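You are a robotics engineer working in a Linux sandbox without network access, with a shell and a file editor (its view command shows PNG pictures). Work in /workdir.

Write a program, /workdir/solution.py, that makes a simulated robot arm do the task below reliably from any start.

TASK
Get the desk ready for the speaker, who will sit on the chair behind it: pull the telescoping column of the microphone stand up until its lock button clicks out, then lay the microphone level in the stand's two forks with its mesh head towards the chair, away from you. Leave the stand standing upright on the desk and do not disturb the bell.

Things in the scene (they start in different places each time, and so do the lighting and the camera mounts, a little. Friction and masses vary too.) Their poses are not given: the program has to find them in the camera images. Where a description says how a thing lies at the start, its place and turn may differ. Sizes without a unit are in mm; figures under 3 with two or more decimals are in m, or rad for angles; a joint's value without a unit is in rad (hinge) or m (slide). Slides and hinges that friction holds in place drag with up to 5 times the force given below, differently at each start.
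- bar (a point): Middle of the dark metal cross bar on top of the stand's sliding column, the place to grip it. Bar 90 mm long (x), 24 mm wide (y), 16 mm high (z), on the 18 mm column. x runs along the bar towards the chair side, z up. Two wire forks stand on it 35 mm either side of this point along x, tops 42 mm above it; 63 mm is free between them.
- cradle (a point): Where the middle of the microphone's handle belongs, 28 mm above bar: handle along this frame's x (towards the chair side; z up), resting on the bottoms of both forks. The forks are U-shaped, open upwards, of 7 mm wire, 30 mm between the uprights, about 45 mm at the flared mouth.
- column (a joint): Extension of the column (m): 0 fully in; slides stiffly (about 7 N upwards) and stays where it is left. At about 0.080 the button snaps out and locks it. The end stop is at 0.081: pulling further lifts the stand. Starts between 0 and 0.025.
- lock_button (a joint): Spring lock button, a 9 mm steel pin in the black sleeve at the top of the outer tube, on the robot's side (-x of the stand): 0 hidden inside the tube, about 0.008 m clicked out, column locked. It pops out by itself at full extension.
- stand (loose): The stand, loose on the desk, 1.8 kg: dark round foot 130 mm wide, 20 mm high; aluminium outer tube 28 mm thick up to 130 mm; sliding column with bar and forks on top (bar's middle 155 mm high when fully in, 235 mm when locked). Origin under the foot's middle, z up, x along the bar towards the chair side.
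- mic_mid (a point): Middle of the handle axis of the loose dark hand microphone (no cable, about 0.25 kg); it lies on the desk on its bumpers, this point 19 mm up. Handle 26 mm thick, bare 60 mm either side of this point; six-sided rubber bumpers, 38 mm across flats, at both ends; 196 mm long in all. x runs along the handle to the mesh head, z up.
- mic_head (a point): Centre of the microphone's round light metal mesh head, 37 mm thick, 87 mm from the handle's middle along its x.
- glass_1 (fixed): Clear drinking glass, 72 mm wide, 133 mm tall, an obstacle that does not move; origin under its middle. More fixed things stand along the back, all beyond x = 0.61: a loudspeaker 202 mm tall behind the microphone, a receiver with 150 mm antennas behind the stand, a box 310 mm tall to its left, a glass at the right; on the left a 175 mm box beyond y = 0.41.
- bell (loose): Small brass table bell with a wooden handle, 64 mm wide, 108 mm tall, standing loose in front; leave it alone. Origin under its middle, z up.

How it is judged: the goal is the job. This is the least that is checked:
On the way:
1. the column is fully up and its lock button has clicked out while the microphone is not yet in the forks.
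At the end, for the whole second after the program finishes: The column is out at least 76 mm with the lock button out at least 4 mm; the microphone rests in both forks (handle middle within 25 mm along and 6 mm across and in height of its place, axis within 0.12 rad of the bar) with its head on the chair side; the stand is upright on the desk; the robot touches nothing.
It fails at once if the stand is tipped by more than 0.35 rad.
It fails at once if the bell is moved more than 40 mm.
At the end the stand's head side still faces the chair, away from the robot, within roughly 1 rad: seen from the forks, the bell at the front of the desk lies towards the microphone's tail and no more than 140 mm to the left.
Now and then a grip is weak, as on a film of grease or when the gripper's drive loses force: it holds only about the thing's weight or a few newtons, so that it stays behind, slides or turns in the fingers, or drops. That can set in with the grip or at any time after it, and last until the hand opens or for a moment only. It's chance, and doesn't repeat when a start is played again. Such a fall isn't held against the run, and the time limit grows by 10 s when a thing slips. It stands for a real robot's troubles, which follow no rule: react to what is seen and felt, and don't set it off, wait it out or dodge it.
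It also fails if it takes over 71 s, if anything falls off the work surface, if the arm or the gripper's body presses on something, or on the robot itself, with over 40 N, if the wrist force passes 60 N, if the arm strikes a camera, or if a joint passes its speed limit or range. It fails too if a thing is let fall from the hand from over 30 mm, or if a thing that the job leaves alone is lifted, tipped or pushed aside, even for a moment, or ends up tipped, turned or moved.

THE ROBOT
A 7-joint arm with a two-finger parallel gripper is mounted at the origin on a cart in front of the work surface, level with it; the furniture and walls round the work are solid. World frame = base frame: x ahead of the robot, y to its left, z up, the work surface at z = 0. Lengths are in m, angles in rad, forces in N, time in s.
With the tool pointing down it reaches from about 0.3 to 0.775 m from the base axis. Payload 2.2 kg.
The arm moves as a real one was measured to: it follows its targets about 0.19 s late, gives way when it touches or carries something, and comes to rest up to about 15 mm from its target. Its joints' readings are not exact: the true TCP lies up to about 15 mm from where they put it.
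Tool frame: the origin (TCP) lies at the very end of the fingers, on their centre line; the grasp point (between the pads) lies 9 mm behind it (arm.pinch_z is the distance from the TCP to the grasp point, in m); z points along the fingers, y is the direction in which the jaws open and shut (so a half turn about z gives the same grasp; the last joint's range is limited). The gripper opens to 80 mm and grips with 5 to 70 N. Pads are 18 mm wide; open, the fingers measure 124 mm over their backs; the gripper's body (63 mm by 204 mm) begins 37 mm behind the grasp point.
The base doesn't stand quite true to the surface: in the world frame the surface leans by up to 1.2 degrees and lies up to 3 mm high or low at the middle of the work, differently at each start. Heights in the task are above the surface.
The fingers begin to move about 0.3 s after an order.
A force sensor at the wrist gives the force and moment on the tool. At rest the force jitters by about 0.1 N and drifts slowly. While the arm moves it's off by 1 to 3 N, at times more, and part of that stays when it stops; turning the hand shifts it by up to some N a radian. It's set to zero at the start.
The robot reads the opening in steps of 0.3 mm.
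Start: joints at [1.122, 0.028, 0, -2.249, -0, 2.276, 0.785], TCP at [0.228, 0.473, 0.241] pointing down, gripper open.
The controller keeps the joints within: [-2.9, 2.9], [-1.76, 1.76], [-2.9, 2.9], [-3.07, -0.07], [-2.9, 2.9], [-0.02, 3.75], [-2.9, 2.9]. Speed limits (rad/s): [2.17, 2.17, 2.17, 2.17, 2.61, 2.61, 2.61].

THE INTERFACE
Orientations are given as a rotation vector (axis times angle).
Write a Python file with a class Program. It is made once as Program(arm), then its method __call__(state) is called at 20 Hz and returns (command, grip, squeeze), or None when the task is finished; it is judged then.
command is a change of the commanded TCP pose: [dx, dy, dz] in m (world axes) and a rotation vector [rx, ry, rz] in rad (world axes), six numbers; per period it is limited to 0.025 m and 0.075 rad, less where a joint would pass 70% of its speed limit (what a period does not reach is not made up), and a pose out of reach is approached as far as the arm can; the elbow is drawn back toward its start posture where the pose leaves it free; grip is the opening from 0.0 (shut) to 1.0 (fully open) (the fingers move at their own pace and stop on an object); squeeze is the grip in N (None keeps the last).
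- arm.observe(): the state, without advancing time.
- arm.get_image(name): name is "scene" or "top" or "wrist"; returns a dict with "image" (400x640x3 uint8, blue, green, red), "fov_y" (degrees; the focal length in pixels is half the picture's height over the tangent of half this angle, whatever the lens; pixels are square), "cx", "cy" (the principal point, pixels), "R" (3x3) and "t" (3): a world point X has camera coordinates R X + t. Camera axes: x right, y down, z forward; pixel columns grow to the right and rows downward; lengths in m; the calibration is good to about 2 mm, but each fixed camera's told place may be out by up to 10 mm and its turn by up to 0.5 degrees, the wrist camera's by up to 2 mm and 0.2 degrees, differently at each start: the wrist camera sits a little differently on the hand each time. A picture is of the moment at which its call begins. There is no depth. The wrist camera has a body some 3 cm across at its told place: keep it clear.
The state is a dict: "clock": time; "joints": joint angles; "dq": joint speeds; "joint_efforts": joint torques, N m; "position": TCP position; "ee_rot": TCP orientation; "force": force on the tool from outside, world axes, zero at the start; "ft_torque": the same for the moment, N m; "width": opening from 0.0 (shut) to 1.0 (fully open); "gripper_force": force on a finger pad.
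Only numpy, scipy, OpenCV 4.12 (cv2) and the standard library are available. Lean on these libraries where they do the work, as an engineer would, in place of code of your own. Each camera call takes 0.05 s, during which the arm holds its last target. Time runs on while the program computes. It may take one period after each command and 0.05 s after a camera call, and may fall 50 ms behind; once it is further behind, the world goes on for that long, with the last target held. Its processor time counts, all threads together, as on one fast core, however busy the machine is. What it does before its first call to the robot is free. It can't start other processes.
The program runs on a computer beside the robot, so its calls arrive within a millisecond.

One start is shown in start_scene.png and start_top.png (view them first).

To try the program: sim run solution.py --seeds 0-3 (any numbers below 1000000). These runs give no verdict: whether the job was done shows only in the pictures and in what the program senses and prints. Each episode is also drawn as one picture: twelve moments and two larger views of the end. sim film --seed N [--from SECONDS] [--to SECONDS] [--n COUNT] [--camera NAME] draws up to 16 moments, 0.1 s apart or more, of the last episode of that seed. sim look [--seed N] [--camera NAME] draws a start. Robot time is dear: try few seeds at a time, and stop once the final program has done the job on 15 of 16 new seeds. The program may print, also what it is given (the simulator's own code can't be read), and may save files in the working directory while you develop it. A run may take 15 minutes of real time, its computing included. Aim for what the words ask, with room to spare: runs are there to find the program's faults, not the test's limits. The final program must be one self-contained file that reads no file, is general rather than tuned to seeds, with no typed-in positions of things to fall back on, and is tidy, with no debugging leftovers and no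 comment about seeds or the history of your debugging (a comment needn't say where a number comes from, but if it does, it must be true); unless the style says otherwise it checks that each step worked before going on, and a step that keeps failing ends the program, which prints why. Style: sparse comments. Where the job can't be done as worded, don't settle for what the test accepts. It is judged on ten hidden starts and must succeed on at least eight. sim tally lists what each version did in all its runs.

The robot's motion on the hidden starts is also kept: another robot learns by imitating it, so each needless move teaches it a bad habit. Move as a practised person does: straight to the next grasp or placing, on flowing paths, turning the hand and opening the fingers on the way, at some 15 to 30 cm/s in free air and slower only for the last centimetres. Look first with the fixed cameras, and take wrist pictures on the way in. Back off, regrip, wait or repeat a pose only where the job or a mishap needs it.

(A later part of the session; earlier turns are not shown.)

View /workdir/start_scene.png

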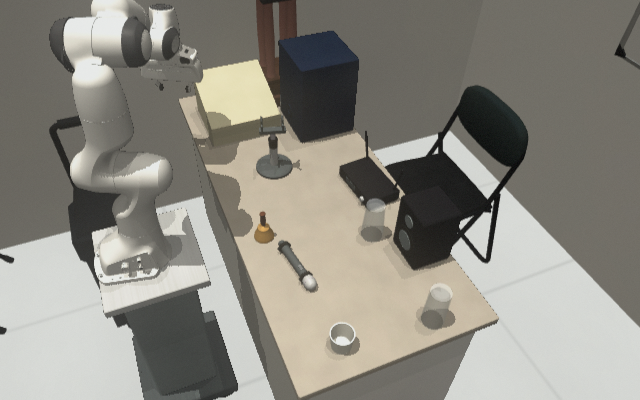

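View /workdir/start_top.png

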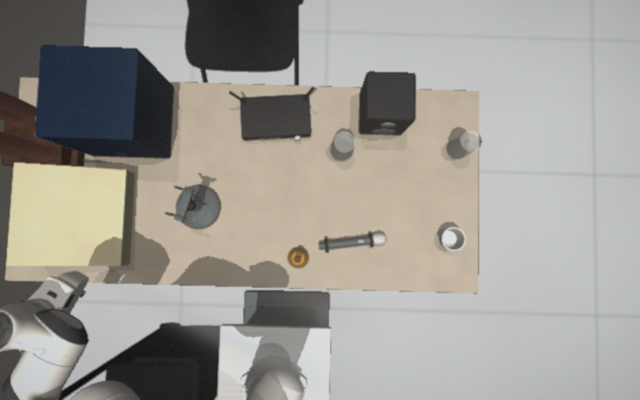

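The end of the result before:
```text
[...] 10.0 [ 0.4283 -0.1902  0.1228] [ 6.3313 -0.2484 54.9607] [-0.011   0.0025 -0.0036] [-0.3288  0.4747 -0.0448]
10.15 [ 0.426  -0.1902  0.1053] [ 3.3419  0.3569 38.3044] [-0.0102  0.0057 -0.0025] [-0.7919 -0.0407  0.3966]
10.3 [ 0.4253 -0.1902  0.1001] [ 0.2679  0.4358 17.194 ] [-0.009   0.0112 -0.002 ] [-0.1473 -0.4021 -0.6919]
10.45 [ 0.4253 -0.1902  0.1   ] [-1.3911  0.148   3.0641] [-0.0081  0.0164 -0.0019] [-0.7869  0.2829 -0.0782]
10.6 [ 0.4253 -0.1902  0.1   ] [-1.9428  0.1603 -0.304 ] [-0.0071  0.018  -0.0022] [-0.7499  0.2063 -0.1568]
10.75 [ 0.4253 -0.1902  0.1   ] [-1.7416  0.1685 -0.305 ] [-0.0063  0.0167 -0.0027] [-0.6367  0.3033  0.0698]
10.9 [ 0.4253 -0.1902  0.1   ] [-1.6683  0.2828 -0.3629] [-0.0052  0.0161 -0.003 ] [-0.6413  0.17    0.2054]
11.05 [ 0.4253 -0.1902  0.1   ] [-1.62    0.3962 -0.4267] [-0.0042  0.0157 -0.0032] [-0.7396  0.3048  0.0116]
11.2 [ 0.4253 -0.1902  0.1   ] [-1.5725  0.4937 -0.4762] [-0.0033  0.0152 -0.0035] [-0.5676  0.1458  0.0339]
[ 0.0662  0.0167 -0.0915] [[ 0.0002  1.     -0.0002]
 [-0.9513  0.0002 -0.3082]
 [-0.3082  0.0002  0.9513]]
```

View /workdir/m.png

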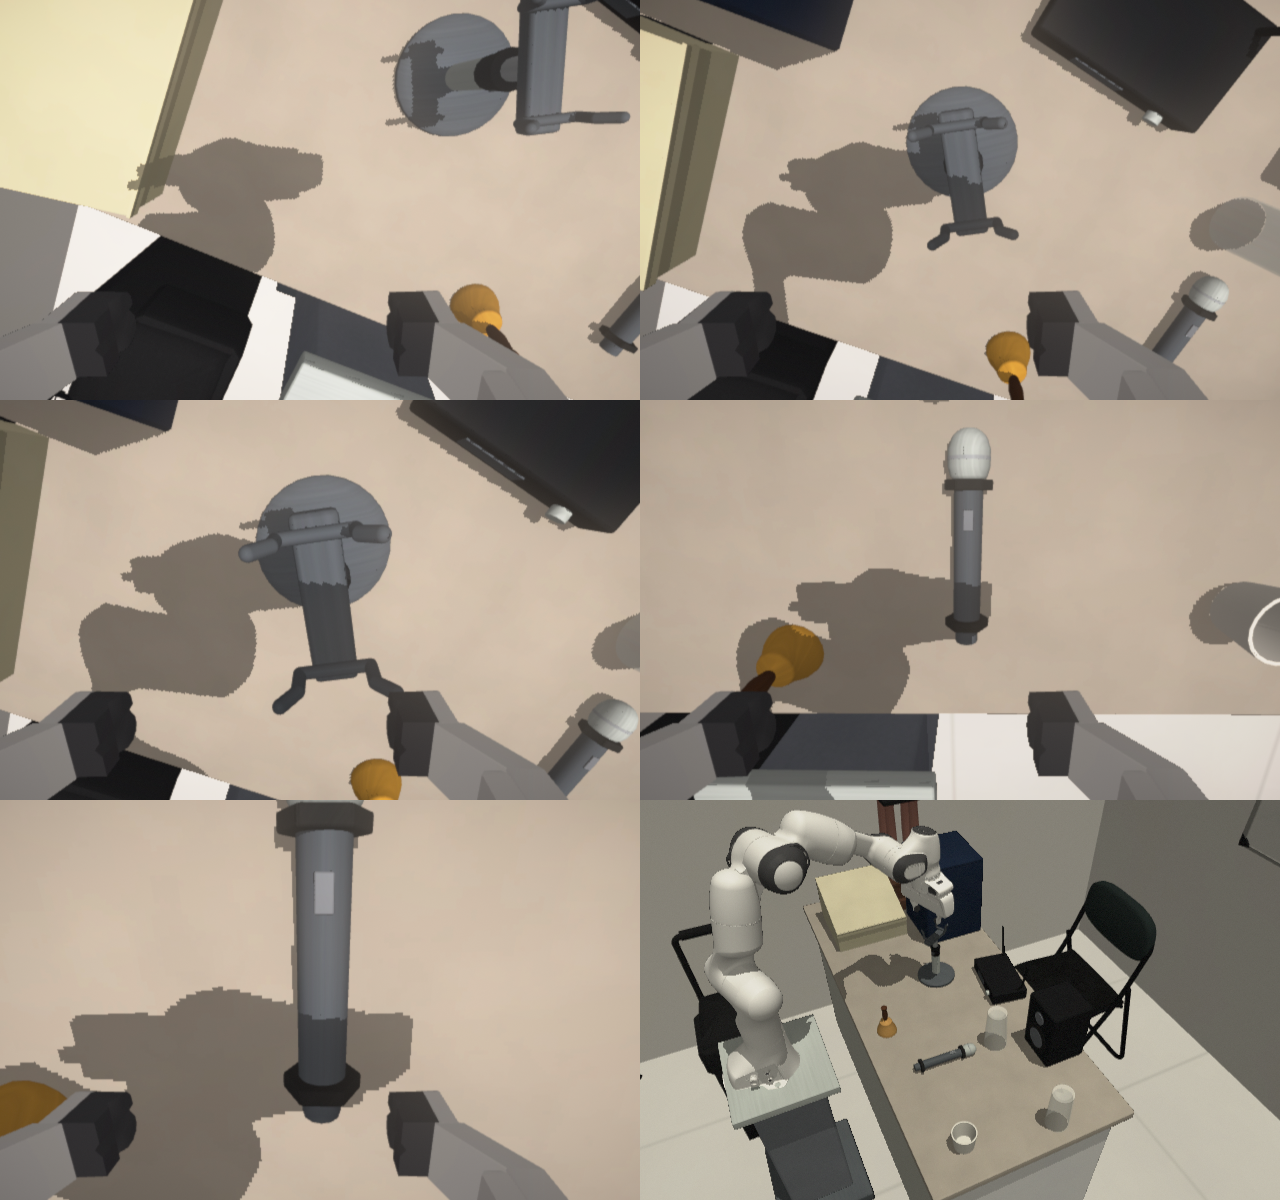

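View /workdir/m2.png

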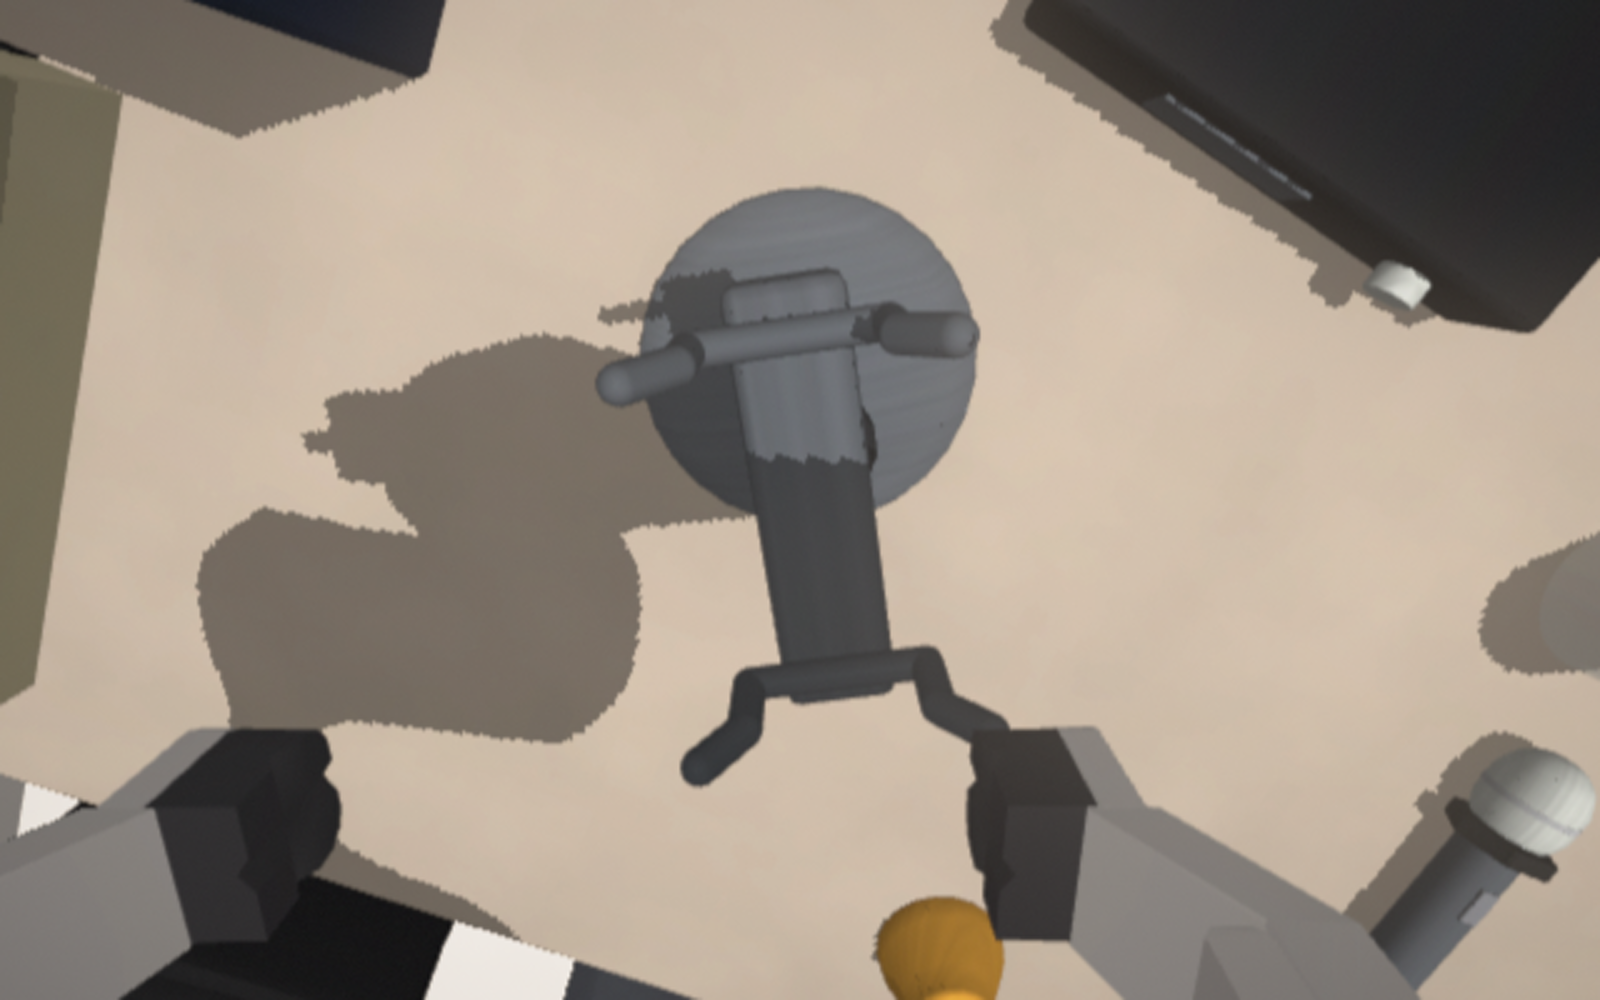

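```bash
cd /workdir; cat > dev/vis.py <<'E'
"""Raise the microphone stand's column until it locks, then lay the microphone in its forks."""
import itertools

import cv2
import numpy as np
from scipy.spatial.transform import Rotation as Rot

cv2.setNumThreads(1)

BAR_LOW = 0.155
TRAVEL = 0.081
CRADLE = 0.028
FORK_TOP = 0.042
MIC_HEIGHT = 0.019
MAX_OPENING = 0.080
PERIOD = 0.05
LAG = 0.19
FLIP = np.diag([1.0, -1.0, -1.0])
UP = np.array([0.0, 0.0, 1.0, 0.0, 0.0, 0.0])


class Failure(Exception):
    pass


# ---------------------------------------------------------------- geometry
# A pose is [x, y, z, yaw, pitch, roll]. With zero angles the hand points down.

def wrap(angle):
    return (angle + np.pi) % (2 * np.pi) - np.pi


def axes(pose):
    return Rot.from_euler("ZYX", pose[3:6]).as_matrix()


def place(pose, points):
    return np.asarray(points) @ axes(pose).T + pose[:3]


def make_pose(position, matrix, near_yaw=0.0):
    yaw, pitch, roll = Rot.from_matrix(matrix).as_euler("ZYX")
    return np.r_[position, near_yaw + wrap(yaw - near_yaw), pitch, roll]


def box(xs, ys, zs):
    return np.array(list(itertools.product(xs, ys, zs)), float)


def tube(radius, ends, axis=2, sides=40):
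    a = np.arange(sides) * 2 * np.pi / sides
    rims = np.vstack([np.c_[radius * np.cos(a), radius * np.sin(a), np.full(sides, e)] for e in ends])
    return rims if axis == 2 else rims[:, [2, 0, 1]]


def balls(centres, radius, count=120):
    i = np.arange(count)
    z = 1 - (2 * i + 1) / count
    a = i * np.pi * (3 - np.sqrt(5))
    unit = np.c_[np.sqrt(1 - z * z) * np.cos(a), np.sqrt(1 - z * z) * np.sin(a), z]
    return np.vstack([unit * radius + c for c in centres])


# Things are unions of convex parts, each given by points on its surface.
FORKS = [np.array([[x, -0.026, 0.0385], [x, -0.0185, 0.028], [x, -0.0185, 0.0115],
                   [x, 0.0185, 0.0115], [x, 0.0185, 0.028], [x, 0.026, 0.0385]]) for x in (-0.035, 0.035)]
STAND_PARTS = [balls(fork[i:i + 2], 0.0035) for fork in FORKS for i in range(5)] + [
    balls(box((-0.042, 0.042), (-0.009, 0.009), (-0.005, 0.005)), 0.003, 60),
    tube(0.009, (-0.03, 0.0)),
    tube(0.017, (-0.045, -0.025)),
    tube(0.014, (-0.135, -0.025)),
    tube(0.065, (-0.155, -0.135), sides=72)]
MIC_PARTS = [tube(0.013, (-0.083, 0.07), 0),
             tube(0.022, (-0.068, -0.060), 0, 6),
             tube(0.022, (0.060, 0.068), 0, 6),
             balls([(0.087, 0, 0)], np.array([0.024, 0.0185, 0.0185]), 400)]


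def place_stand(state, points):
    """The stand's state is the pose of its bar followed by the column's extension."""
    points = np.array(points, float)
    points[points[:, 2] < -0.02, 2] -= state[6]
    return place(state, points)


def finger_parts(hand, opening):
    half = opening / 2
    return [place(hand, np.vstack([box((-0.012, 0.012), (s * (half - 0.005), s * (half + 0.018)), (-0.003,)),
                                   box((-0.016, 0.016), (s * (half - 0.005), s * (half + 0.034)), (0.045,))]))
            for s in (-1, 1)]


# ---------------------------------------------------------------- vision

class View:
    """A calibrated picture. Things are told from the desk by their red/blue ratio, which shadows keep."""

    def __init__(self, shot):
        self.image = cv2.GaussianBlur(shot["image"].astype(np.float32), (0, 0), 0.7) + 4
        self.R, self.t = np.asarray(shot["R"]), np.asarray(shot["t"])
        self.focal = self.image.shape[0] / 2 / np.tan(np.radians(shot["fov_y"]) / 2)
        self.centre = np.array([shot["cx"], shot["cy"]])
        self.warmth = np.log(self.image[..., 2] / self.image[..., 0])
        self.clear = np.ones(self.warmth.shape, np.uint8)

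    def project(self, points):
        c = points @ self.R.T + self.t
        return self.centre + self.focal * c[..., :2] / np.maximum(c[..., 2:], 0.01)

    @staticmethod
    def sample(layer, pixels, border=0.0):
        grid = pixels.astype(np.float32).reshape(-1, pixels.shape[-2], 2)
        return cv2.remap(layer, grid, None, cv2.INTER_LINEAR, borderValue=border).reshape(pixels.shape[:-1])

    def hide(self, parts):
        for part in parts:
            cv2.fillConvexPoly(self.clear, cv2.convexHull(self.project(part).astype(np.int32)), 0)

    def learn_desk(self, points):
        pixels = self.project(points)
        values = self.sample(self.warmth, pixels)[self.sample(self.clear, pixels) > 0]
        if len(values) < 30:
            values = self.warmth[::8, ::8].ravel()
        counts, bins = np.histogram(values, 80, (0.0, 0.8))
        mode = bins[np.argmax(np.convolve(counts, np.ones(5), "same"))]
        desk = float(np.median(np.r_[values[abs(values - mode) < 0.04], mode]))
        self.coolness = desk - self.warmth
        self.solid = np.clip((self.coolness - 0.03) / 0.09, 0, 1)
        self.excess_blue = self.image[..., 0] * float(np.exp(desk)) - self.image[..., 2]


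def outline(view, parts, placer, state, spacing):
    """Model points on the thing's silhouette, with their pixels and outward normals."""
    mask = np.zeros(view.warmth.shape, np.uint8)
    splits = np.cumsum([len(part) for part in parts])[:-1]
    projected = np.split(view.project(placer(state, np.vstack(parts))), splits)
    points, normals = [], []
    for part, pixels in zip(parts, projected):
        hull = cv2.convexHull(pixels.astype(np.float32), returnPoints=False).ravel()
        cv2.fillConvexPoly(mask, np.round(pixels[hull] * 16).astype(np.int32), 1, shift=4)
        after = np.roll(hull, -1)
        sides = pixels[after] - pixels[hull]
        lengths = np.hypot(*sides.T) + 1e-9
        ends = np.cumsum(lengths)
        along = np.arange(0, ends[-1], max(spacing, ends[-1] / 300))
        k = np.searchsorted(ends, along)
        back = ((ends[k] - along) / lengths[k])[:, None]
        points.append(part[hull[k]] * back + part[after[k]] * (1 - back))
        normals.append(np.c_[sides[k, 1], -sides[k, 0]] / lengths[k, None])
    points, normals = np.vstack(points), np.vstack(normals)
    pixels = view.project(placer(state, points))
    outside = pixels + 3 * normals
    keep = ((view.sample(mask, outside) == 0) & (view.sample(mask, pixels + 1.5 * normals) == 0)
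            & (view.sample(view.clear, outside) > 0) & (view.sample(view.clear, pixels - 3 * normals) > 0))
    return points[keep], pixels[keep], normals[keep]


def find_edges(view, pixels, normals, reach):
    """Distance along each normal to a step from thing to desk, and whether there is one."""
    steps = np.arange(-reach - 4, reach + 5)
    rays = pixels[:, None] + normals[:, None] * steps[:, None]
    solid = np.where(view.sample(view.clear, rays) > 0, view.sample(view.solid, rays), np.nan)
    mid = np.arange(4, len(steps) - 4)
    drop = np.nan_to_num(sum(solid[:, mid - k] - solid[:, mid + k] for k in (1, 2, 3)) / 3)
    best = np.argmax(drop - 0.25 * abs(steps[mid]) / reach, axis=1)
    rows = np.arange(len(pixels))
    near = mid[best][:, None] + np.arange(-2, 4)
    slope = -np.gradient(view.sample(view.excess_blue, rays), axis=1)[rows[:, None], near]
    weight = np.maximum(slope, 1e-3) ** 2
    return (steps[near] * weight).sum(1) / weight.sum(1), drop[rows, best] > 0.45


def fit(view, parts, placer, prior, cov, reaches, start=None, spacing=5.0):
    """Kalman update on silhouette edges: state, covariance and the share of the outline that matches."""
    state = np.array(prior if start is None else start, float)
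    info = np.linalg.inv(cov)
    for reach in reaches:
        points, pixels, normals = outline(view, parts, placer, state, spacing)
        if len(points) < 25:
            return prior, cov, 0.0
        offset, found = find_edges(view, pixels, normals, reach)
        jac = np.stack([((view.project(placer(state + d, points)) - pixels) * normals).sum(1) / 1e-5
                        for d in 1e-5 * np.eye(len(state))], axis=1)
        step = np.zeros(len(state))
        for scale in reach * np.array([1.0, 0.5, 0.3, 0.2]):
            weight = found / (1 + ((offset - jac @ step) / scale) ** 2) ** 2 / 2.0 ** 2
            hessian = info + (jac.T * weight) @ jac
            step = np.linalg.solve(hessian, jac.T @ (weight * offset) + info @ (prior - state))
        state += step
    return state, np.linalg.inv(hessian), np.mean(found & (abs(offset - jac @ step) < 2.0))
E
cat > dev/t1.py <<'E'
import pickle,time,sys
sys.path.insert(0,'dev')
from vis import *
np.set_printoptions(precision=4,suppress=True,linewidth=200)
L,I=pickle.load(open('data/p1.pkl','rb'))
W=[c for c in I if c['name']=='wrist']
out=[]
for i,c in enumerate(W):
    t=time.process_time()
    v=View(c);h=make_pose(c['st']['position'],Rot.from_rotvec(c['st']['ee_rot']).as_matrix()@FLIP)
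    v.hide(finger_parts(h,.08))
    if i<3: x=np.array([.578,.17,.17,.5,0,0,.015]);P=np.diag(np.array([.02,.02,.015,.3,.02,.02,.01])**2);parts,pl=STAND_PARTS,place_stand
    else: x=np.array([.445,-.19,.019,0,0,0]);P=np.diag(np.array([.02,.02,.015,.1,.02,.02])**2);parts,pl=MIC_PARTS,place
    if i in(2,4): x=last
    v.learn_desk(box(*[np.linspace(-.15,.15,20)+x[k] for k in(0,1)],[0]))
    x,P,q=fit(v,parts,pl,x,P,(24,16,8,4,4));last=x
    print(x,np.sqrt(np.diag(P)),q,time.process_time()-t)
    _,px,_=outline(v,parts,pl,x,3)
    im=c['image'].copy();im[v.clear==0]//=2
    im=cv2.resize(im,None,fx=3,fy=3,interpolation=cv2.INTER_CUBIC)
    for p in px: cv2.circle(im,tuple(np.round(p*3+1).astype(int)),1,(0,0,255),-1)
    u=int(np.clip(px[:,0].mean()*3-330,0,1920-660));out.append(im[:1000,u:u+660])
out.append(cv2.resize(im,(660,1000)))
cv2.imwrite('m.png',np.vstack([np.hstack(out[:3]),np.hstack(out[3:])]))
E
python3 dev/t1.py
```

View /workdir/m.png

```text
[ 0.6002  0.1469  0.1641  0.236  -0.0139 -0.0048  0.0186] [0.0025 0.0032 0.0082 0.1551 0.0123 0.0194 0.0081] 0.36419753086419754 0.03820416000000004
[ 0.5953  0.1456  0.1646  0.2186 -0.0091 -0.0092  0.0204] [0.0018 0.0023 0.004  0.0769 0.0087 0.0156 0.0044] 0.5433070866141733 0.04362038199999985
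[ 0.5964  0.1513  0.1711  0.5414  0.0134 -0.0202  0.0267] [0.0003 0.0002 0.0007 0.0054 0.0025 0.002  0.0015] 1.0 0.036922619999999906
[ 0.4482 -0.2172  0.0233 -0.016  -0.0007  0.0004] [0.0007 0.0003 0.0026 0.0054 0.0191 0.02  ] 0.7452830188679245 0.01047036900000009
[ 0.4481 -0.2104  0.0204 -0.0066 -0.0005  0.0009] [0.0011 0.0001 0.0013 0.0031 0.0159 0.0197] 0.7236842105263158 0.014541890999999918
```

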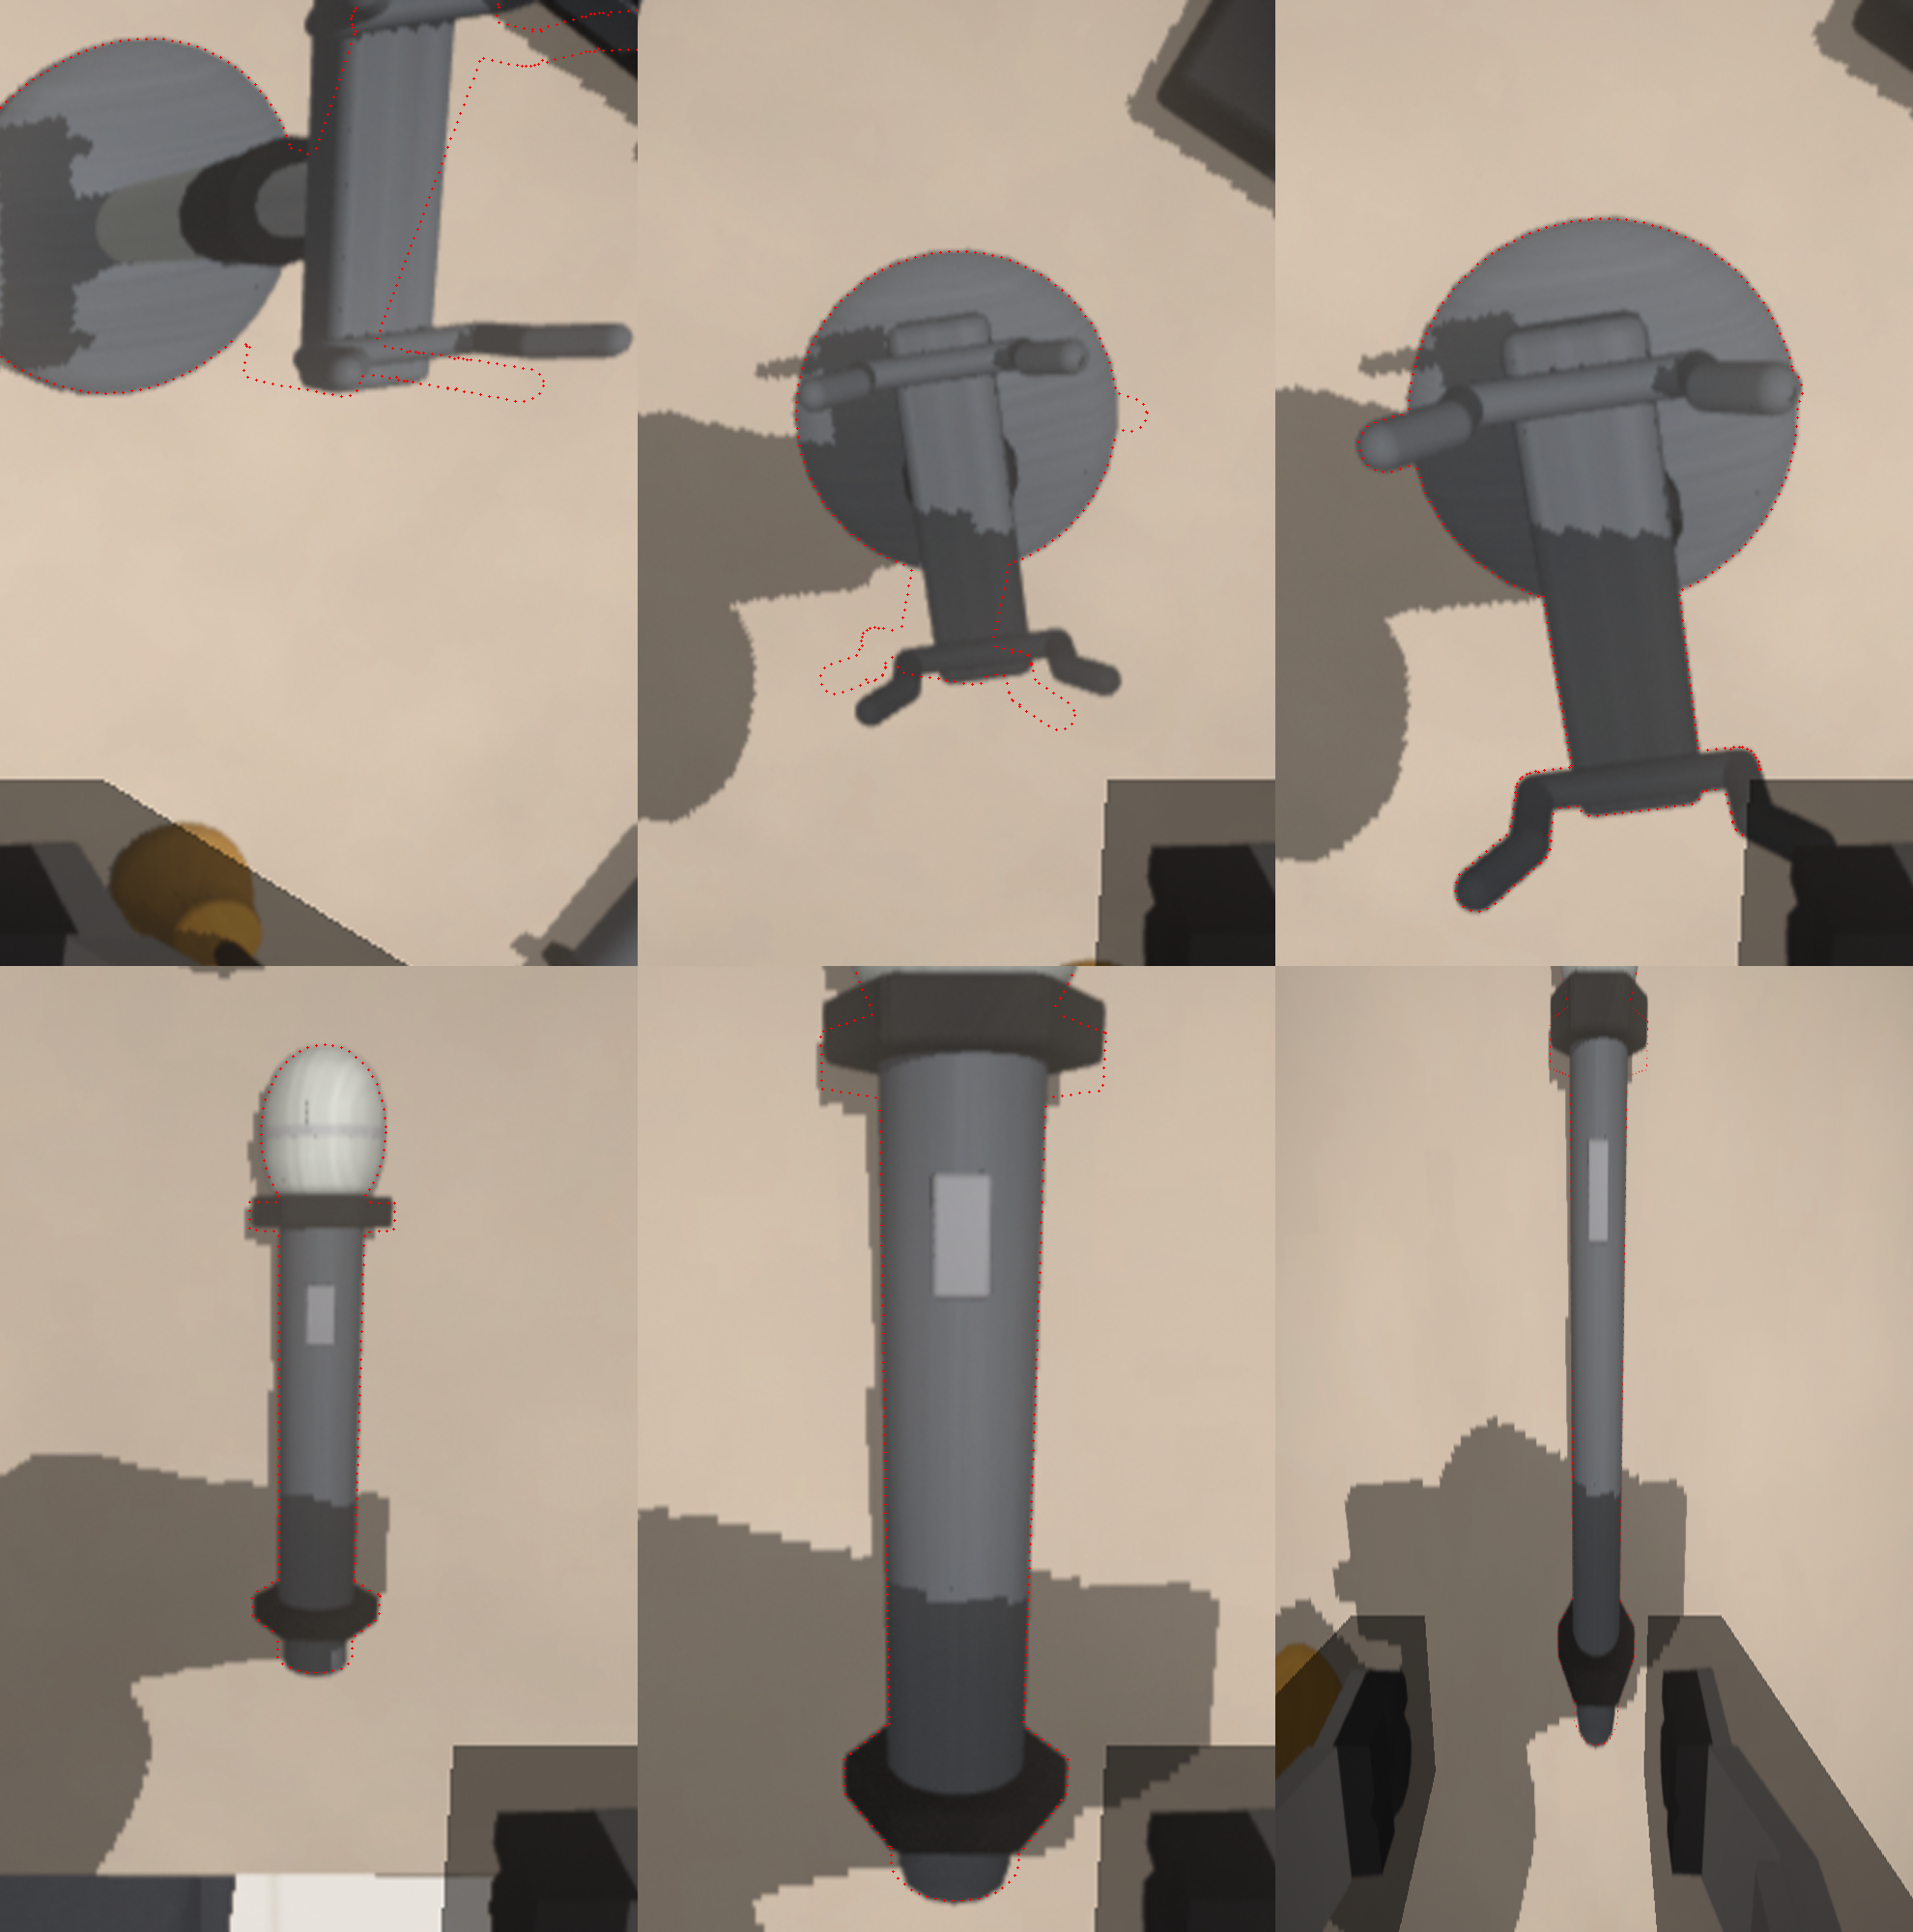

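```bash
cd /workdir; cat > dev/t2.py <<'E'
import pickle,time,sys,glob
sys.path.insert(0,'dev')
from vis import *
np.set_printoptions(precision=4,suppress=True,linewidth=200)
L,I=pickle.load(open('data/p1.pkl','rb'))
W=[c for c in I if c['name']=='wrist']
S=pickle.load(open(sorted(glob.glob('data/s*'))[1],'rb'))
def line(c,a,b,lay=None):
    v=View(c);a=np.array(a,float);b=np.array(b,float);d=(b-a)/np.linalg.norm(b-a);n=np.array([-d[1],d[0]])
    p=a+np.linspace(0,1,60)[:,None]*(b-a);s=np.arange(-7,7.1,.25)
    g=abs(np.gradient(v.sample(v.image.mean(2) if lay is None else v.warmth,p[:,None]+s[:,None]*n),axis=1))**4
    o=(g*s).sum(1)/g.sum(1);q=(p+o[:,None]*n-v.centre)/v.focal
    r=[]
    for k in np.arange(-.15,.151,.03):
        u=q*(1+k*(q**2).sum(1))[:,None];u-=u.mean(0);r.append(np.linalg.svd(u)[1][1]*v.focal/60**.5)
    print(np.array(r))
print(np.arange(-.15,.151,.03))
line(S['wrist'],(280,5),(410,278));line(S['wrist'],(450,181),(635,100),1);line(W[0],(3,189),(70,203));line(W[0],(222,3),(135,210),1)
line(S['top'],(100,281),(470,273),1);line(S['top'],(471,75),(476,268),1);line(S['scene'],(200,80),(315,390),1)
out=[]
for c in W+[I[1]]:
    v=View(c);v.learn_desk(box(np.linspace(.4,.65,20),np.linspace(-.3,.3,20),[0]));out.append(np.clip(60+v.coolness*500,0,255).astype(np.uint8))
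cv2.imwrite('m.png',np.vstack([np.hstack(out[i:i+2]) for i in range(0,6,2)]))
E
python3 dev/t2.py
```

View /workdir/m.png

```text
[-0.15 -0.12 -0.09 -0.06 -0.03  0.    0.03  0.06  0.09  0.12  0.15]
[0.4958 0.4145 0.3377 0.269  0.2157 0.1906 0.2038 0.2488 0.3119 0.384  0.4606]
[0.7787 0.8164 0.8545 0.8915 0.9267 0.9599 0.9908 1.0196 1.0462 1.0708 1.0936]
[0.073  0.0672 0.0648 0.0647 0.0659 0.0677 0.0699 0.0721 0.0742 0.0762 0.078 ]
[2.1578 2.2556 2.3661 2.4877 2.6186 2.7574 2.903  3.0542 3.2102 3.3702 3.5337]
[2.5178 2.5081 2.5034 2.5037 2.5089 2.5189 2.5338 2.5534 2.5775 2.6061 2.6388]
[3.0167 3.0475 3.0795 3.1125 3.1466 3.1816 3.2177 3.2547 3.2926 3.3314 3.3711]
[3.0653 3.0734 3.0827 3.0934 3.1053 3.1186 3.133  3.1487 3.1656 3.1837 3.203 ]
```

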